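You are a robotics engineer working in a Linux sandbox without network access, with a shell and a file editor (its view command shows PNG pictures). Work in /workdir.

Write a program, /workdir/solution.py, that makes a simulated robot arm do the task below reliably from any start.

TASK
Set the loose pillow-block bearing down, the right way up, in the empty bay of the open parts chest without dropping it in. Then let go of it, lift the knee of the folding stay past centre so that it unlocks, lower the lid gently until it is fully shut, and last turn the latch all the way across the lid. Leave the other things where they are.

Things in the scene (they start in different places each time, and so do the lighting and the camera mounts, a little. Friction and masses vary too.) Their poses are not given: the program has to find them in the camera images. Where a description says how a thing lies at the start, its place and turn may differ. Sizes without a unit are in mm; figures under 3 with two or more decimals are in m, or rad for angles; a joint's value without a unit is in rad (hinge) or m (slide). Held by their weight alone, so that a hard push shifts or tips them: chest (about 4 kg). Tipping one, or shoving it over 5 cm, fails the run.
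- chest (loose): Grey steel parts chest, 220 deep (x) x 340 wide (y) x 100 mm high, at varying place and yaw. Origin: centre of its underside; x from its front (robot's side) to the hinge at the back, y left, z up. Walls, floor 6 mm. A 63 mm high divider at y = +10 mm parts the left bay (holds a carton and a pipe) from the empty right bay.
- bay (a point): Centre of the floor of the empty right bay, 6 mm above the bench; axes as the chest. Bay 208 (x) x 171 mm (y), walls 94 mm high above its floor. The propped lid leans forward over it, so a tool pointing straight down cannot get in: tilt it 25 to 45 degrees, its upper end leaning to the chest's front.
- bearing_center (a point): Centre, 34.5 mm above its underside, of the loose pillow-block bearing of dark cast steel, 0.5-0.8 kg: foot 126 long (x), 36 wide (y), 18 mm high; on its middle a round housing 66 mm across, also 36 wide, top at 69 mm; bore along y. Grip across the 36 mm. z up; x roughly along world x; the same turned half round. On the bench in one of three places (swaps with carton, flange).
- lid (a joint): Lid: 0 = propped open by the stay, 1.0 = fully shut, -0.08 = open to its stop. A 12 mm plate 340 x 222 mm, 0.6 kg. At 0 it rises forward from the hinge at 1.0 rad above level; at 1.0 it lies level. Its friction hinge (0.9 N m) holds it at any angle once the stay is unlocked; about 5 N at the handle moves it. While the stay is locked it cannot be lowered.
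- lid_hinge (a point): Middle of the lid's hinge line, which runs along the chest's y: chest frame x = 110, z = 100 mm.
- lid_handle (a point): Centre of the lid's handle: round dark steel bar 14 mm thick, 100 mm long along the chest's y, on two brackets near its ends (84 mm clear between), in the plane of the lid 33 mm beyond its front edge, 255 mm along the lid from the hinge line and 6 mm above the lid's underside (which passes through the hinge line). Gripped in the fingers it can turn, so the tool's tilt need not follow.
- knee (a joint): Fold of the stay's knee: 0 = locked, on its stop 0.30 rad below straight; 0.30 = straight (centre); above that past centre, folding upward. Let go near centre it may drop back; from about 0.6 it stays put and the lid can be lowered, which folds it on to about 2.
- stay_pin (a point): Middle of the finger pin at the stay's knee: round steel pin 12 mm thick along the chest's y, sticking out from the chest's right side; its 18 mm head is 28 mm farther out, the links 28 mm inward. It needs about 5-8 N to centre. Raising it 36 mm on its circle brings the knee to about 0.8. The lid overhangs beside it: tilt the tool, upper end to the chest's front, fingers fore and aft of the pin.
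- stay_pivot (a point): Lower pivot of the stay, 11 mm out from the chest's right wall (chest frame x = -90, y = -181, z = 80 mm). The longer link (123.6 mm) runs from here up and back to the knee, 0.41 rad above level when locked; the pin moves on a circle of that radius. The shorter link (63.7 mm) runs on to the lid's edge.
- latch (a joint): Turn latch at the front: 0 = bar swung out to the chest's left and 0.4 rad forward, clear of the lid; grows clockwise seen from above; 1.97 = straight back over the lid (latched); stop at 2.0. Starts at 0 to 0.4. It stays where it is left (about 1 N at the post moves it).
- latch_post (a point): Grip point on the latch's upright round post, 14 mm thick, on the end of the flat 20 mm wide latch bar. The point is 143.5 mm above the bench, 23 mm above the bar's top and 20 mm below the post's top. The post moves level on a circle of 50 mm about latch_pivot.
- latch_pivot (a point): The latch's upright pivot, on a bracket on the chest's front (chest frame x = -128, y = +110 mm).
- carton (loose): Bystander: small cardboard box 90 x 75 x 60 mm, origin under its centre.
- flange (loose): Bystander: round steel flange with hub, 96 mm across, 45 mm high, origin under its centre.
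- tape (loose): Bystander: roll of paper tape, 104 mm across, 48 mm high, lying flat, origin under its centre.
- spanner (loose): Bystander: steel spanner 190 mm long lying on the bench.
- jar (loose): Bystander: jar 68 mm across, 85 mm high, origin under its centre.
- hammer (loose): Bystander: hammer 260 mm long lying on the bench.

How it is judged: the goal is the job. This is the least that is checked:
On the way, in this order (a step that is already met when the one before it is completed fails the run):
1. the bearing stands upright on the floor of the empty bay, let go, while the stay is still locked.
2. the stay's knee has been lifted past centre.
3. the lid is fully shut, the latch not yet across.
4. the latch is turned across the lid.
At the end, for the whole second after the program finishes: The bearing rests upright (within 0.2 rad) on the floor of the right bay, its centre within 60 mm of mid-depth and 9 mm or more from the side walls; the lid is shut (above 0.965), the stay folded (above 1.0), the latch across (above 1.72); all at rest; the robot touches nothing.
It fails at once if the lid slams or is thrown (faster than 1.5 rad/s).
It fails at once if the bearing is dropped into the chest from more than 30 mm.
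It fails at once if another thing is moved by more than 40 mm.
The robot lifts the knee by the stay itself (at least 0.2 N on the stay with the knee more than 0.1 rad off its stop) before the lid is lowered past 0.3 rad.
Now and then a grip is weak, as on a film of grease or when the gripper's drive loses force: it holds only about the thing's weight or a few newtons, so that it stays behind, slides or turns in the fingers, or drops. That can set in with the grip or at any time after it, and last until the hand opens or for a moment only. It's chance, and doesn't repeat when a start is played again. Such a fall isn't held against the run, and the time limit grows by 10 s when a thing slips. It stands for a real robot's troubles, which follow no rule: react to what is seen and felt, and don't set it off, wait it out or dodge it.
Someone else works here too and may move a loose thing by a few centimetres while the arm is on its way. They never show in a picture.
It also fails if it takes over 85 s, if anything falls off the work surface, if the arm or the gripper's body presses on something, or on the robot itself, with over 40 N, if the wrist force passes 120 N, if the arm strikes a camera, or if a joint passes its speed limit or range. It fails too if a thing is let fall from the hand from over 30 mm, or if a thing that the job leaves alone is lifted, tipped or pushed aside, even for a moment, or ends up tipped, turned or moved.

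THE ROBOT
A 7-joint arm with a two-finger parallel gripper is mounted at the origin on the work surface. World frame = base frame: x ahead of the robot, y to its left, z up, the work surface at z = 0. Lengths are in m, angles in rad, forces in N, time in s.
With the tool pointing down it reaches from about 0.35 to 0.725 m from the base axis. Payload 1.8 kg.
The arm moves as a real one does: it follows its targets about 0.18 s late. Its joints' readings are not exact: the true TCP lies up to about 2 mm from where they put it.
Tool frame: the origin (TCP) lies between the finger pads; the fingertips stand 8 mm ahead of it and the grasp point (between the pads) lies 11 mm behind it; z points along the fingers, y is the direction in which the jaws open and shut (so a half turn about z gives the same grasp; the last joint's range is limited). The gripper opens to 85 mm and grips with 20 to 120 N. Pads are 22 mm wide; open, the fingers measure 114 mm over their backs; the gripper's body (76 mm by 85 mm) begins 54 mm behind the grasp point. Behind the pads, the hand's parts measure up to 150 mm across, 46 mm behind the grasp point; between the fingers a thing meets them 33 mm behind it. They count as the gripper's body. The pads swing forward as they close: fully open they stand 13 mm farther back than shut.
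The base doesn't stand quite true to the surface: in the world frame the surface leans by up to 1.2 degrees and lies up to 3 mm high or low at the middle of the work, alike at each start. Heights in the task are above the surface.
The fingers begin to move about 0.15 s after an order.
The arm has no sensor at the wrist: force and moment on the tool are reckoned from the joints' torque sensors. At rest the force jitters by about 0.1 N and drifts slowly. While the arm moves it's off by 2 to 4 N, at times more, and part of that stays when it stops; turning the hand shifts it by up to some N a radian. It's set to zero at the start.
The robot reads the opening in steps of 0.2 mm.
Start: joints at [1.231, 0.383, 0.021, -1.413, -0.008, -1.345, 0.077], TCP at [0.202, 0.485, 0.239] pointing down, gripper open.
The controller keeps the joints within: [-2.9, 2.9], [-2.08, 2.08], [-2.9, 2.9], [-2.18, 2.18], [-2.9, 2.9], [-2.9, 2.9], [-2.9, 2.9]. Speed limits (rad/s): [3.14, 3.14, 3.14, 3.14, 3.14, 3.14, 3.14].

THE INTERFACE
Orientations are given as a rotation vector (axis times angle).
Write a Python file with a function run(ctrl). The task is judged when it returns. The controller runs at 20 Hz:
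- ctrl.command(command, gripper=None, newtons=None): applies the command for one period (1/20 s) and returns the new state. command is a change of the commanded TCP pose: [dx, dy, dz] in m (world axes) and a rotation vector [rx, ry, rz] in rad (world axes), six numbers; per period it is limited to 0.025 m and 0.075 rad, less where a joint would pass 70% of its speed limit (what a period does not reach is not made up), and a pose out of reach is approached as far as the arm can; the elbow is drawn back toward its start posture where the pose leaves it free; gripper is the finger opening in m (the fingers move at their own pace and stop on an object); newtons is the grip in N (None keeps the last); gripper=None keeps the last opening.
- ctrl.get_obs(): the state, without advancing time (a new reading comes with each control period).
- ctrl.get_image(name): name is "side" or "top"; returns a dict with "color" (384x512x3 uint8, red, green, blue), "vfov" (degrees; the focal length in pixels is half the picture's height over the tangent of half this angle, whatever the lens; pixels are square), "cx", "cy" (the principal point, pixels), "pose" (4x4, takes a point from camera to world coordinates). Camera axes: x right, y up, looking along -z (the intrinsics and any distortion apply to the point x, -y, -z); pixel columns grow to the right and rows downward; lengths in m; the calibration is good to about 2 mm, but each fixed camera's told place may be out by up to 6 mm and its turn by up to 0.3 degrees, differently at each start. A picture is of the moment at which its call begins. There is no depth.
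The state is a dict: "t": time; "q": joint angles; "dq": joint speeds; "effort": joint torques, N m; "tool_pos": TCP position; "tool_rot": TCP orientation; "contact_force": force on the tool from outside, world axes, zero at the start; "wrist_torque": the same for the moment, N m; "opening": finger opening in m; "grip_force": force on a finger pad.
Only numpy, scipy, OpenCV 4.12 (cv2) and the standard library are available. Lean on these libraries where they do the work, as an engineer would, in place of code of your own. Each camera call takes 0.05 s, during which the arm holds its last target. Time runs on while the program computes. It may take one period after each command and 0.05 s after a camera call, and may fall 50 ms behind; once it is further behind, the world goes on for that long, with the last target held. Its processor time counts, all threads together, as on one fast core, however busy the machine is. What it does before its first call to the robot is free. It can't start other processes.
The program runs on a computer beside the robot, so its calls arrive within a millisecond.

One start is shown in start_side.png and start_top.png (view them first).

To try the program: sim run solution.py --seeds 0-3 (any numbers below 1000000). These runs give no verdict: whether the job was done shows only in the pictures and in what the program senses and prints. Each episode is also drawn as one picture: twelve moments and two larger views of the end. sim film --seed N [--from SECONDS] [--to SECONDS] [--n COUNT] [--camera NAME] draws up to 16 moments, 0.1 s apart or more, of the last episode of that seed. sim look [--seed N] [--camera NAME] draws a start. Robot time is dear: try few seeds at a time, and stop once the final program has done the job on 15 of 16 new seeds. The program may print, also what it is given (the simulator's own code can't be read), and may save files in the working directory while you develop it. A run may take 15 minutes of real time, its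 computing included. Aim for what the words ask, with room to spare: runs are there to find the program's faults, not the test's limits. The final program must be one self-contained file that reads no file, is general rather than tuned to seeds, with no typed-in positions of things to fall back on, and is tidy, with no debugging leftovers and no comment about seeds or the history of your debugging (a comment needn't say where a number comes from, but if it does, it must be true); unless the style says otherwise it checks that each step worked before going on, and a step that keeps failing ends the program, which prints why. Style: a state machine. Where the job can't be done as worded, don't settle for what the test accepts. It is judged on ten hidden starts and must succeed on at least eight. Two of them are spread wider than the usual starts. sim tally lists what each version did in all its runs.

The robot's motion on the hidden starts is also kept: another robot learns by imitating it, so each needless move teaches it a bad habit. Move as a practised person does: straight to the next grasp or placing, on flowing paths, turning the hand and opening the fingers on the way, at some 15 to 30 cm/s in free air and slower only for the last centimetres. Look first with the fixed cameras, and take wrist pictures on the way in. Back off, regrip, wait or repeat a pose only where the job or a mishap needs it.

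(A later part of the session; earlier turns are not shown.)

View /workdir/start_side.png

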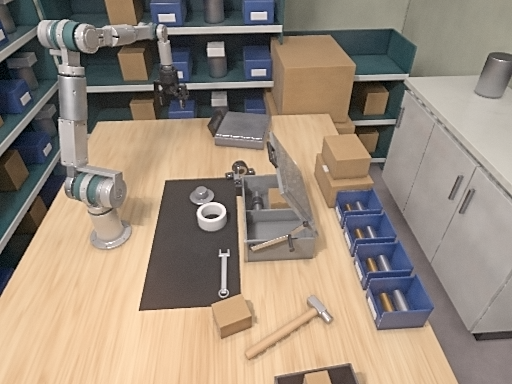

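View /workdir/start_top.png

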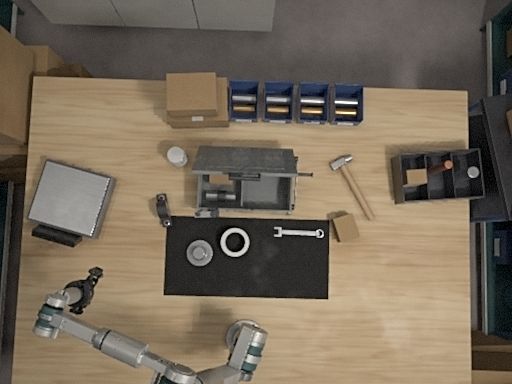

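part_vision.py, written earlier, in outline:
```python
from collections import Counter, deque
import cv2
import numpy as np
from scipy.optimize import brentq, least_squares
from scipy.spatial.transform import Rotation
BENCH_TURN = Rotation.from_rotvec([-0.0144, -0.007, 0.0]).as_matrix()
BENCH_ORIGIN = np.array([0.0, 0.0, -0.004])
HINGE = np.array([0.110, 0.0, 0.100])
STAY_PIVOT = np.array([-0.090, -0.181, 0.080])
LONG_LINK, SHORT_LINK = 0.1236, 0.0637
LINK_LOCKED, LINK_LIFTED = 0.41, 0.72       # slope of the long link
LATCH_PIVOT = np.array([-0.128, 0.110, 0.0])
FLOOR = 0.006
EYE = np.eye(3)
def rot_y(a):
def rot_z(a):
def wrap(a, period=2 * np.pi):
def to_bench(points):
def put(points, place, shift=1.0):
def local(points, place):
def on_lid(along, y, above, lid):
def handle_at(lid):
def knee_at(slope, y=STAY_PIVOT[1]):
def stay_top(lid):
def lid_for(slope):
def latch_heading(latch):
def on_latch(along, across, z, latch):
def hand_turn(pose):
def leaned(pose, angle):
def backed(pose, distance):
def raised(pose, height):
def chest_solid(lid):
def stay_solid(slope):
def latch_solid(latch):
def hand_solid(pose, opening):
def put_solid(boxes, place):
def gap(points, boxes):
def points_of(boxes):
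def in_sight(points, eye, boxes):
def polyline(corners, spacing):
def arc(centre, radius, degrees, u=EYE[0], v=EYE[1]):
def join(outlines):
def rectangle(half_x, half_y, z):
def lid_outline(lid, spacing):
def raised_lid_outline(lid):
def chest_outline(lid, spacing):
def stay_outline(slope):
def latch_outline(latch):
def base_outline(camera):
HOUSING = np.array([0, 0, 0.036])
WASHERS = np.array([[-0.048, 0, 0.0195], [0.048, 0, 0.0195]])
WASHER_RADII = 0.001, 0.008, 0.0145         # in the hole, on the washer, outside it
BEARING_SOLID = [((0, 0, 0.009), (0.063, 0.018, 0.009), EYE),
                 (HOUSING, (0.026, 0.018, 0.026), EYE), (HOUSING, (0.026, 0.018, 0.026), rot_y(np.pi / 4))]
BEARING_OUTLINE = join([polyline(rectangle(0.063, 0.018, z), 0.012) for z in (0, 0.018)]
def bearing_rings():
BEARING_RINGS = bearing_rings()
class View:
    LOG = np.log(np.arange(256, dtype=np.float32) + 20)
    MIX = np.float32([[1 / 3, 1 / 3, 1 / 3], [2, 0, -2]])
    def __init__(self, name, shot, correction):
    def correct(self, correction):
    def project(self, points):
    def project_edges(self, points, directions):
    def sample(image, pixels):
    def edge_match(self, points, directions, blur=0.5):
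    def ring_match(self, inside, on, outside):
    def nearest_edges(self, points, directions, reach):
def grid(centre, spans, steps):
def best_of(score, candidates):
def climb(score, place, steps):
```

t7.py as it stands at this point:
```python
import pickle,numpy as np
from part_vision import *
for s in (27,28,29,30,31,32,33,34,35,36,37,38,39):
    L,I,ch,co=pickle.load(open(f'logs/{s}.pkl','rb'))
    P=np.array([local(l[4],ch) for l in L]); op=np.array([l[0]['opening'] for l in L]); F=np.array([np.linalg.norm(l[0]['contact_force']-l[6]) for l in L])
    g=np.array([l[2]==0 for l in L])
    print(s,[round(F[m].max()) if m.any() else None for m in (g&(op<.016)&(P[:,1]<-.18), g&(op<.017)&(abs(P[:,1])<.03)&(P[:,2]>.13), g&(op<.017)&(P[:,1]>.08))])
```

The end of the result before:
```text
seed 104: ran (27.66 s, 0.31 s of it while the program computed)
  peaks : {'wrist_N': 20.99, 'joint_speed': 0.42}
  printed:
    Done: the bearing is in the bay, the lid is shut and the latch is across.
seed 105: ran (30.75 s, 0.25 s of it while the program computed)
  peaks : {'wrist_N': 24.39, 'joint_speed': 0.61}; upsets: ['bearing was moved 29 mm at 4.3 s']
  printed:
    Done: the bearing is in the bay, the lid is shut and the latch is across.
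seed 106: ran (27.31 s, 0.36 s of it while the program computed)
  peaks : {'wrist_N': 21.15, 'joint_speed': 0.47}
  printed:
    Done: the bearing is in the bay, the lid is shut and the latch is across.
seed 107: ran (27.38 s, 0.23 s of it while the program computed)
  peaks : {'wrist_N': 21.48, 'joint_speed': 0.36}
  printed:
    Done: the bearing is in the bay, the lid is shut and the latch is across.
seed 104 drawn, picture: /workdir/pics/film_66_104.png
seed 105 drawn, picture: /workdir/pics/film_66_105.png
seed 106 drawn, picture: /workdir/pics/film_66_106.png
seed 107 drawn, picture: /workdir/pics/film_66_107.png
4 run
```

```bash
cd /workdir; sim run solution.py --seeds 108-111 | sed -E 's/\(forces smoothed[^)]*\)//' | grep -v drawn;  sim run solution.py --seeds 112-115 | sed -E 's/\(forces smoothed[^)]*\)//'| grep -v drawn; sim tally | tail -3
```

```text
seed 108: ran (28.33 s, 0.63 s of it while the program computed)
  peaks : {'wrist_N': 20.63, 'joint_speed': 0.59}; upsets: ['bearing was moved 27 mm at 1.8 s']
  printed:
    Done: the bearing is in the bay, the lid is shut and the latch is across.
seed 109: ran (27.79 s, 0.64 s of it while the program computed)
  peaks : {'wrist_N': 17.01, 'joint_speed': 0.42}
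  printed:
    Done: the bearing is in the bay, the lid is shut and the latch is across.
seed 110: ran (27.65 s, 0.45 s of it while the program computed)
  peaks : {'wrist_N': 27.35, 'joint_speed': 0.55}
  printed:
    Done: the bearing is in the bay, the lid is shut and the latch is across.
seed 111: ran (30.55 s, 0.75 s of it while the program computed)
  peaks : {'wrist_N': 22.1, 'joint_speed': 0.53}
  printed:
    Done: the bearing is in the bay, the lid is shut and the latch is across.
4 run
seed 112: ran (27.82 s, 0.47 s of it while the program computed)
  peaks : {'wrist_N': 22.68, 'joint_speed': 0.63}
  printed:
    Done: the bearing is in the bay, the lid is shut and the latch is across.
seed 113: ran (30.27 s, 0.67 s of it while the program computed)
  peaks : {'wrist_N': 23.96, 'joint_speed': 0.47}
  printed:
    Done: the bearing is in the bay, the lid is shut and the latch is across.
seed 114: ran (31.6 s, 0.3 s of it while the program computed)
  peaks : {'wrist_N': 23.44, 'joint_speed': 0.43}
  printed:
    carry_bearing: the bearing slipped out of the fingers
    Done: the bearing is in the bay, the lid is shut and the latch is across.
seed 115: ran (29.78 s, 0.48 s of it while the program computed)
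  peaks : {'wrist_N': 19.62, 'joint_speed': 0.46}
  printed:
    Done: the bearing is in the bay, the lid is shut and the latch is across.
4 run
version 12, dev.py: 1 runs, on seeds 39; peak wrist force 12 N, highest fall 0 mm, largest shift of a thing to be left alone 0 mm
version 13, dev.py: 1 runs, on seeds 39; peak wrist force 22 N, highest fall 0 mm, largest shift of a thing to be left alone 0 mm
version 14, solution.py as it stands: 16 runs, on seeds 100-115; peak wrist force 27 N, highest fall 0 mm, largest shift of a thing to be left alone 6 mm
```

```bash
cd /workdir; sim tally --help 2>&1 | head; sim film --seed 114 --from 2.5 --to 10 --n 16 --camera side; ls pics | grep -E '_1[01][0-9]\.png'
```

```text
usage: sim tally [-h] [program]

positional arguments:
  program

options:
  -h, --help  show this help message and exit
picture: /workdir/pics/part_2_114.png
film_62_100.png
film_62_101.png
film_62_102.png
film_62_103.png
film_66_104.png
film_66_105.png
film_66_106.png
film_66_107.png
film_70_108.png
film_70_109.png
film_70_110.png
film_70_111.png
film_74_112.png
film_74_113.png
film_74_114.png
film_74_115.png
part_2_114.png
```

View /workdir/pics/part_2_114.png

```bash
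cd /workdir; python3 - <<'E'
import cv2,glob,numpy as np
fs=sorted(glob.glob('pics/film_*_1[01][0-9].png'),key=lambda f:f[-7:])
ims=[]
for f in fs:
    im=cv2.imread(f); c=im[675:1125,0:600][110:330,100:450].copy(); c=cv2.resize(c,None,fx=1.1,fy=1.1); cv2.putText(c,f[-7:-4],(3,15),0,.6,(0,0,255),2); ims.append(c)
cv2.imwrite('z1.png',np.vstack([np.hstack(ims[i:i+4]) for i in range(0,16,4)]))
ims=[]
for f in fs:
    im=cv2.imread(f); c=im[675:1125,600:1200][130:320,190:430].copy(); c=cv2.resize(c,None,fx=1.6,fy=1.6,interpolation=cv2.INTER_CUBIC); cv2.putText(c,f[-7:-4],(3,15),0,.6,(0,0,255),2); ims.append(c)
cv2.imwrite('z2.png',np.vstack([np.hstack(ims[i:i+4]) for i in range(0,16,4)]))
E
sim look --seed 114 --camera top; sim look --help
```

View /workdir/z2.png

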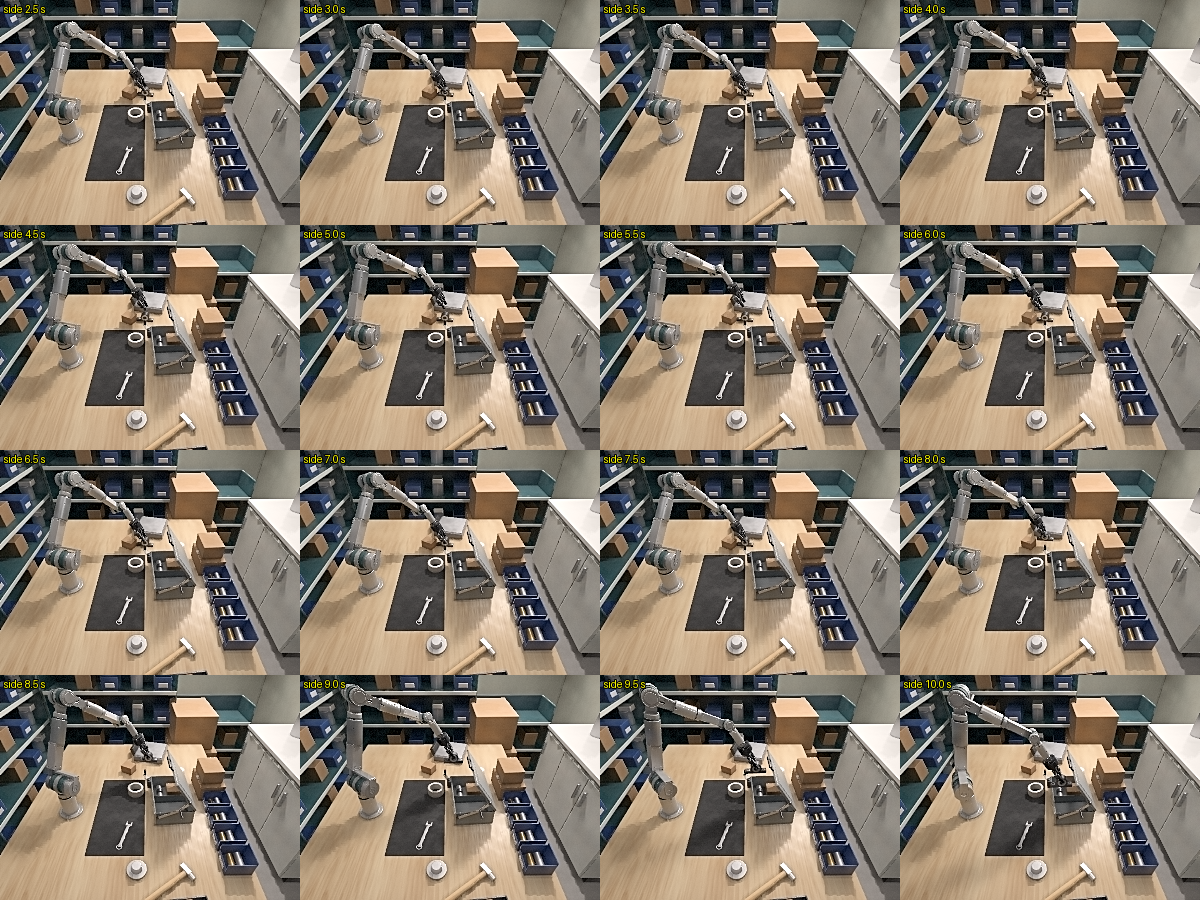

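```text
picture: /workdir/pics/look_3.png
usage: sim look [-h] [--seed SEED] [--camera CAMERA]

options:
  -h, --help       show this help message and exit
  --seed SEED
  --camera CAMERA
```

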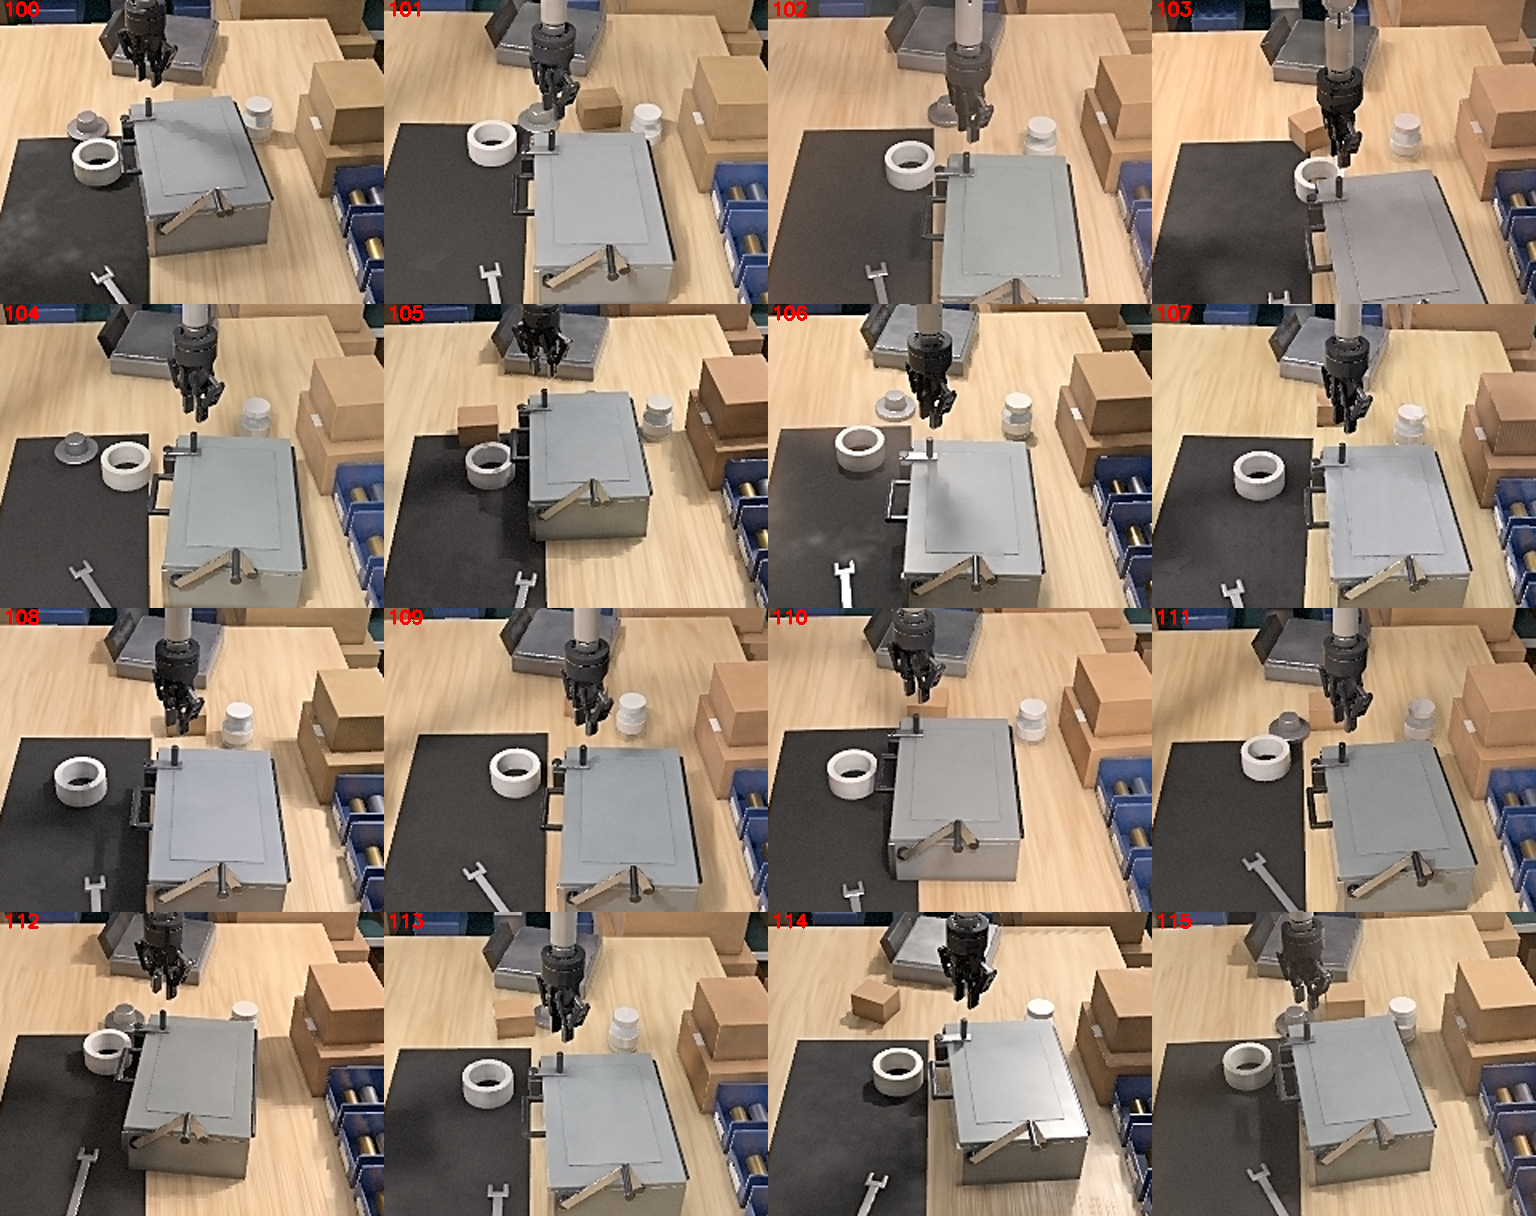

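```bash
cd /workdir; mkdir -p se; for s in $(seq 100 115); do for c in top side; do f=$(sim film --seed $s --from 0 --to 27 --n 2 --camera $c | awk '{print $2}'); cp $f se/${s}_$c.png; done; done; python3 -c "
import cv2;print(cv2.imread('/workdir/se/100_top.png').shape)"
```

```text
(450, 1200, 3)
```

```bash
cd /workdir; python3 - <<'E'
import cv2,numpy as np
ims=[]
for s in range(100,116):
    im=cv2.imread(f'se/{s}_top.png'); a,b=[cv2.cvtColor(x,cv2.COLOR_BGR2GRAY) for x in (im[:,:600],im[:,600:])]
    c=np.dstack([b,b,a])[140:320,130:460]; c=cv2.resize(c,None,fx=1.5,fy=1.5,interpolation=cv2.INTER_CUBIC); cv2.putText(c,str(s),(3,15),0,.6,(0,255,0),2); ims.append(c)
ims+= [ims[0]*0]*2
cv2.imwrite('z1.png',np.vstack([np.hstack(ims[i:i+3]) for i in range(0,18,3)]))
E
```

View /workdir/z1.png

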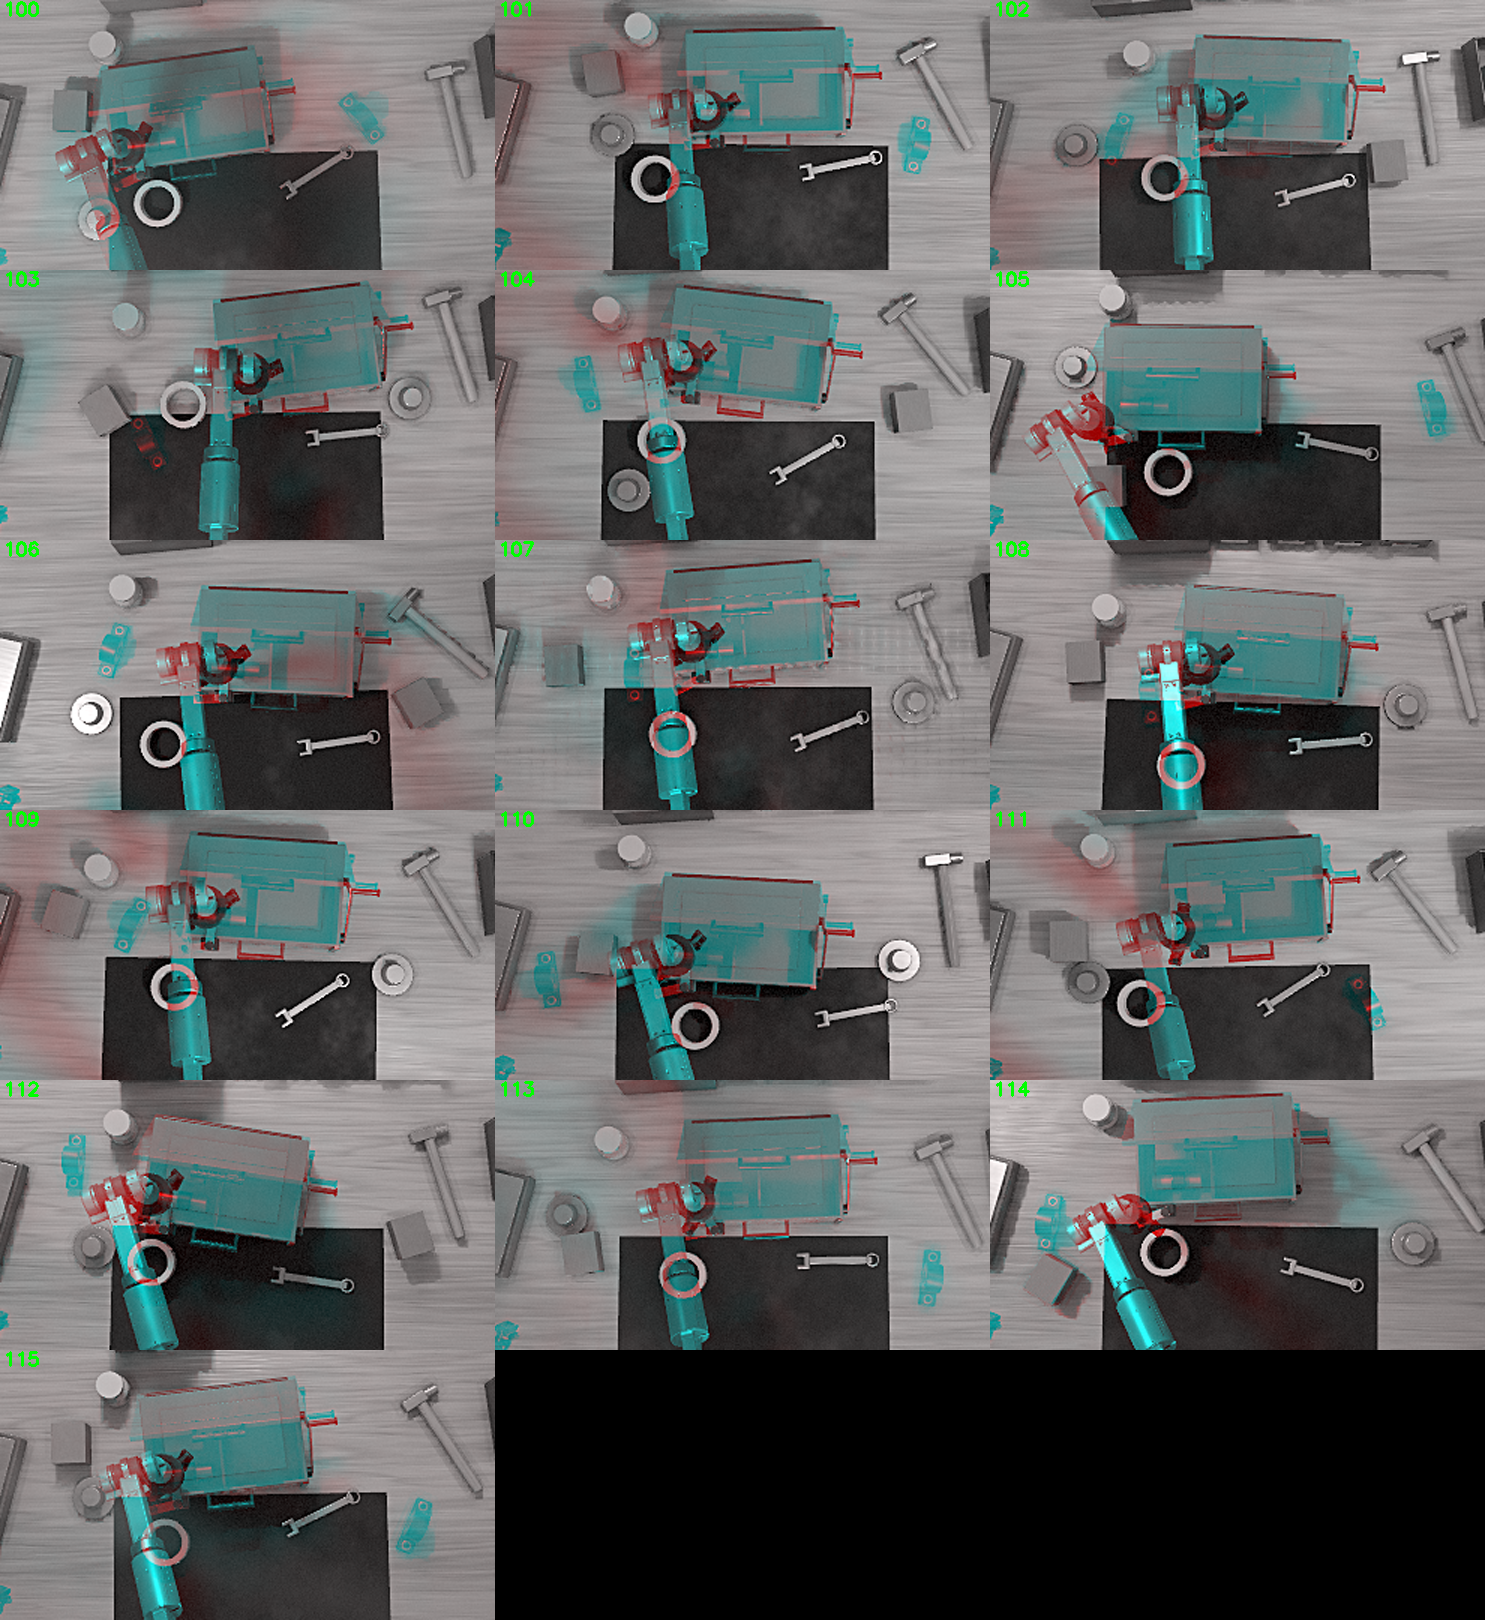

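```bash
cd /workdir; for t in 0 2.6 3.2 3.6 4.0 4.4 5.2 6.4 7.2 7.6 8.0 8.4 8.8 9.2 ; do f=$(sim film --seed 114 --from $t --to $(python3 -c "print($t+0.2)") --n 2 --camera side | awk '{print $2}'); cp $f se/s114_$t.png; done; python3 - <<'E'
import cv2,numpy as np
ims=[]
for t in "0 2.6 3.2 3.6 4.0 4.4 5.2 6.4 7.2 7.6 8.0 8.4 8.8 9.2".split():
    im=cv2.imread(f'/workdir/se/s114_{t}.png')
    for k in (0,1):
        c=cv2.resize(im[140:215,600*k+230:600*k+325],None,fx=3,fy=3,interpolation=cv2.INTER_CUBIC);cv2.putText(c,'%.1f'%(float(t)+.2*k),(3,15),0,.6,(0,0,255),2);ims.append(c)
ims+=[ims[0]*0]*2
cv2.imwrite('/workdir/z1.png',np.vstack([np.hstack(ims[i:i+5]) for i in range(0,30,5)]))
E
```

View /workdir/z1.png

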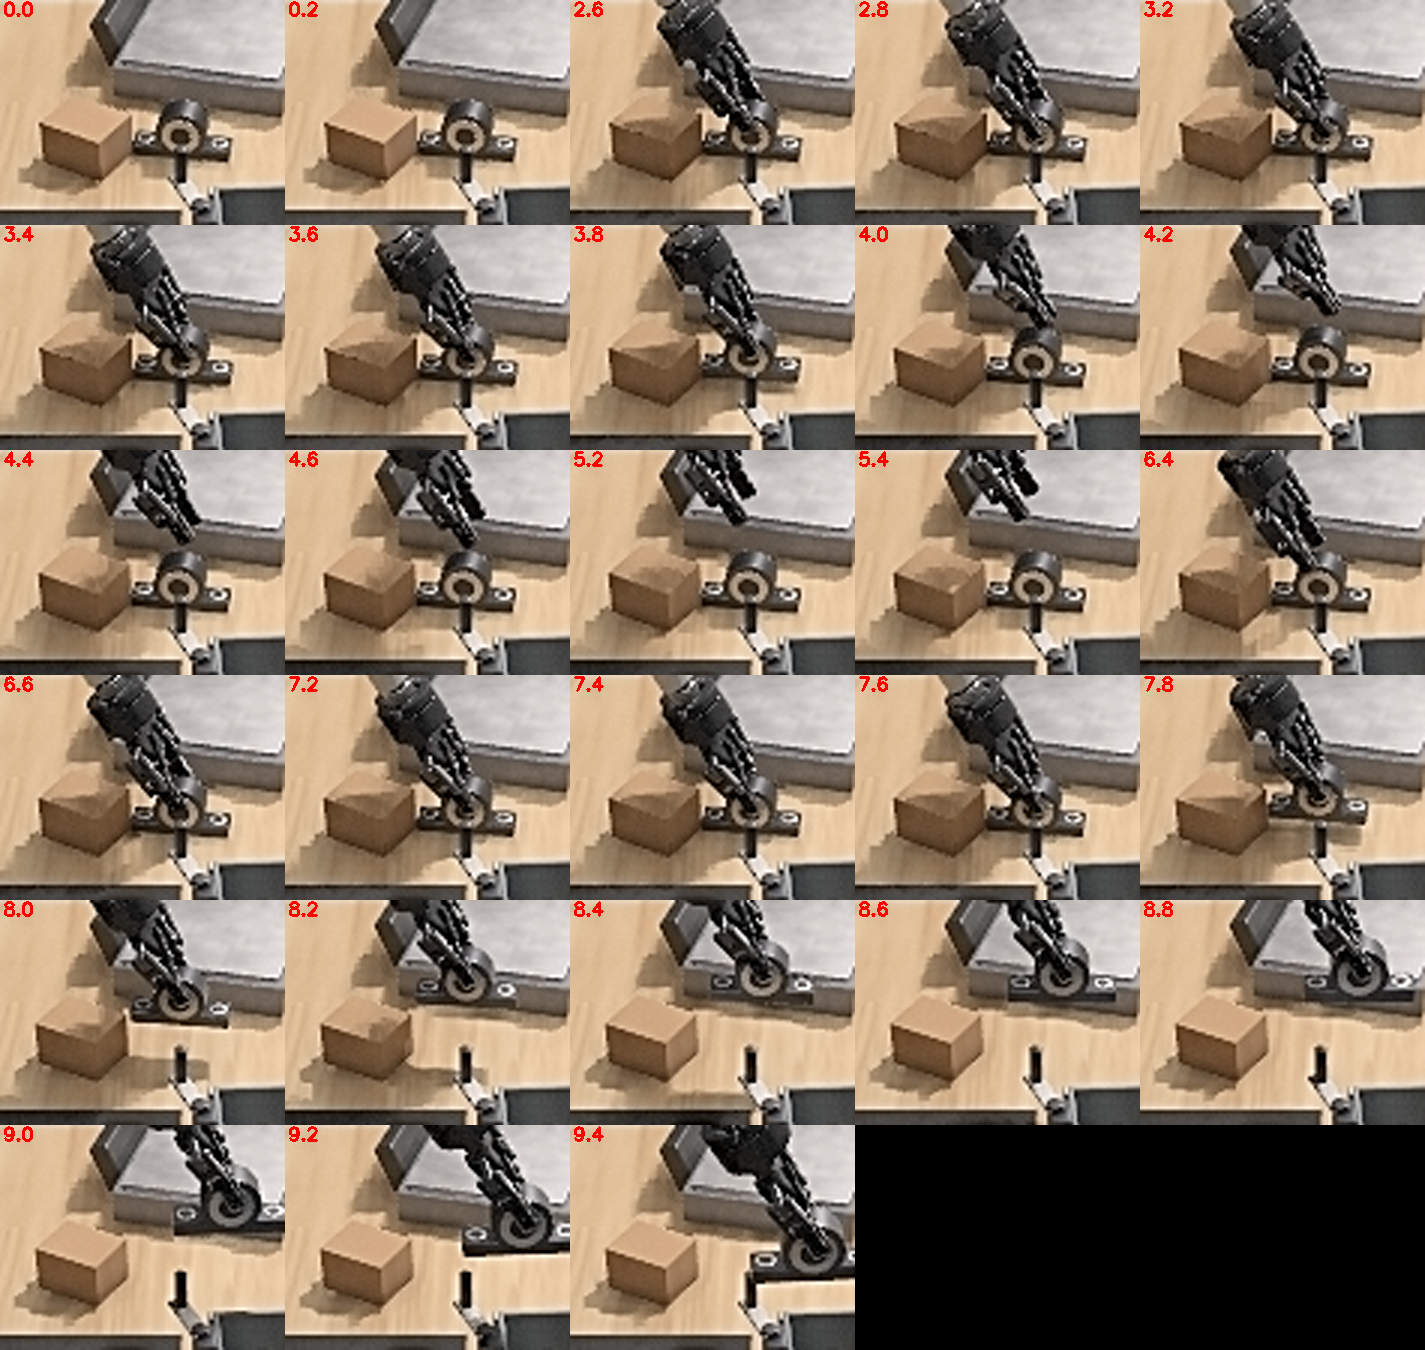

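```bash
cd /workdir; cat > t8.py <<'E'
import pickle,numpy as np
from part_vision import *
for s in range(27,40):
    L,I,ch,co=pickle.load(open(f'logs/{s}.pkl','rb'))
    P=np.array([l[4] for l in L]); gf=np.array([l[0]['grip_force'] for l in L])
    k=np.where(gf>50)[0][0]+3; e=k+np.where(P[k:,2]>P[k,2]+.06)[0][0]
    r=P[k,:2]/np.linalg.norm(P[k,:2]); d=(P[k:e,:2]-P[k,:2])*1000
    print(s,'radial %.1f..%.1f  tangential %.1f..%.1f'%((d@r).min(),(d@r).max(),(d@[-r[1],r[0]]).min(),(d@[-r[1],r[0]]).max()))
E
python3 t8.py; grep -n -i -E 'seed|DEV|debug|open\(' solution.py; sed -n '/^# -* the job/,$p' solution.py | sed -n '255,345p'
```

```text
27 radial -6.3..1.3  tangential -1.4..1.7
28 radial -6.0..0.0  tangential -2.4..1.8
29 radial -5.3..0.1  tangential -0.1..1.5
30 radial -6.2..0.5  tangential -0.0..3.9
31 radial -5.0..0.3  tangential 0.0..2.8
32 radial -5.3..0.0  tangential -0.2..1.6
33 radial -5.7..0.0  tangential -0.6..1.7
34 radial -5.3..0.0  tangential -2.6..0.1
35 radial -3.8..0.0  tangential -2.7..0.0
36 radial -5.1..0.0  tangential -0.7..0.7
37 radial -5.7..0.4  tangential -0.0..1.7
38 radial -3.3..0.0  tangential -1.0..0.0
39 radial -5.8..0.0  tangential -2.6..0.2
        early = arm.position[2] - goal[2]
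        if not landed or early > 0.05:
            raise Mishap("the bearing did not meet the floor of the bay")
        self.seated = abs(early) < 0.005        # only a level foot meets the floor at this height
        arm.release(BEARING_GAP)
        return self.leave_bay

    def leave_bay(self):
        arm = self.arm
        self.fore_aft = np.pi / 2 if arm.obs["q"][6] > 0.6 else -np.pi / 2      # suits the last joint's range
        above = self.at_chest((-0.075, BAY_Y - 0.015, 0.175), arm.end[4], 0.3 * self.fore_aft)
        if arm.end[2] < 0.11:
            arm.move(backed(arm.end, 0.06), BRISK)
        arm.move(above, FAST, keep_reach=True)
        arm.move(np.r_[put((-0.055, -0.215, 0.19), self.chest)[0], self.pin_pose()[3:]], FAST, keep_reach=True)
        arm.run_to(above, 0.04)
        arm.fingers(BAR_GAP)
        if not self.seated and not self.bearing_in_bay(*self.look()):
            raise Mishap("the bearing is not seen upright in the bay")
        self.track_chest(*self.look("side"))
        return self.unlock_stay

    def unlock_stay(self):
        arm = self.arm
        arm.fingers(BAR_GAP)
        if self.in_chest(arm.end)[1] > -0.15:
            arm.move(self.lid_corner_pose(), FAST)
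        self.take_hold(self.pin_pose(), PIN_WIDTH, 50, "the stay's pin")
        arm.comply(self.about(STAY_PIVOT, 1))
        offset = arm.end - self.at_chest(knee_at(self.slope), 0)
        slopes = np.arange(LINK_LIFTED, self.slope, -0.02)[::-1]
        arm.follow(self.at_chest(knee_at(slope), 0) + offset for slope in slopes)
        arm.run(check=arm.holding(PIN_WIDTH, "the stay's pin"))
        x, _, z = self.in_chest(arm.pose - offset) - STAY_PIVOT
        self.slope = np.arctan2(z, x)
        self.lid = lid_for(self.slope)
        arm.release(0.030)
        arm.move(backed(arm.end, 0.04), BRISK)
        arm.move(self.lid_corner_pose(), FAST)
        arm.move(backed(self.handle_pose(self.lid), 0.065), FAST)
        arm.run_to(self.lid_corner_pose(), 0.03)
        views, hand = self.look("side")
        self.track_chest(views, hand)
        if self.read_slope(views, hand) < UNLOCKED:
            raise Mishap("the stay's knee is not far enough past centre")
        return self.shut_lid

    def shut_lid(self):
        arm = self.arm
        arm.fingers(np.interp(self.lid, (0.15, 0.5), (HANDLE_GAP, SLOT_GAP + 0.002)))
        offset = self.take_hold(self.handle_pose(self.lid), BAR_WIDTH, 20, "the handle")

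        def follow_lid():
            if abs(arm.opening - BAR_WIDTH) > 0.004:
                raise Mishap("the handle slid off the pads")
            x, _, z = self.in_chest(arm.pose) - HINGE
            self.lid = min(1.02 - np.arctan2(z, -x), 1.0)

        arm.comply(self.about(HINGE, 1), 28)
        angles = np.r_[0:0.88:0.024, 0.88:0.96:0.012, 0.96:1.08:0.004]
        arm.follow(self.handle_pose(lid) + offset for lid in angles[angles > self.lid])
        arm.run(lambda: self.lid > 0.9, follow_lid)
        arm.tare()
        arm.comply(self.about(HINGE, 1))
        arm.run(lambda: arm.force[2] > 9, follow_lid)
        arm.halt()
        arm.release(SLOT_GAP)
        self.choose_post_spin()
        arm.move(raised(arm.end, 0.05), BRISK)
        arm.move(raised(self.post_pose(self.latch), 0.06), FAST)
        arm.run(lambda: arm.position[2] > 0.145)
        views, hand = self.look("side")
        self.track_chest(views, hand)
        self.lid = self.read_lid(views, hand)
        if self.lid < SHUT:
            raise Mishap("the lid is not shut")
        return self.turn_latch

    def turn_latch(self):
        arm, held = self.arm, self.arm.holding(BAR_WIDTH, "the latch post")
        arm.fingers(BAR_GAP)
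        offset = self.take_hold(self.post_pose(self.latch), BAR_WIDTH, 20, "the latch post")

        def follow_latch():
            held()
            x, y, _ = self.in_chest(arm.pose - offset) - LATCH_PIVOT
            self.latch = latch_heading(0) - np.arctan2(y, x)

        arm.comply(self.about(LATCH_PIVOT, 2), 20)
        angles = np.arange(LATCH_ACROSS, self.latch, -0.05)[::-1]
        arm.follow(self.post_pose(latch) + offset for latch in angles)
```

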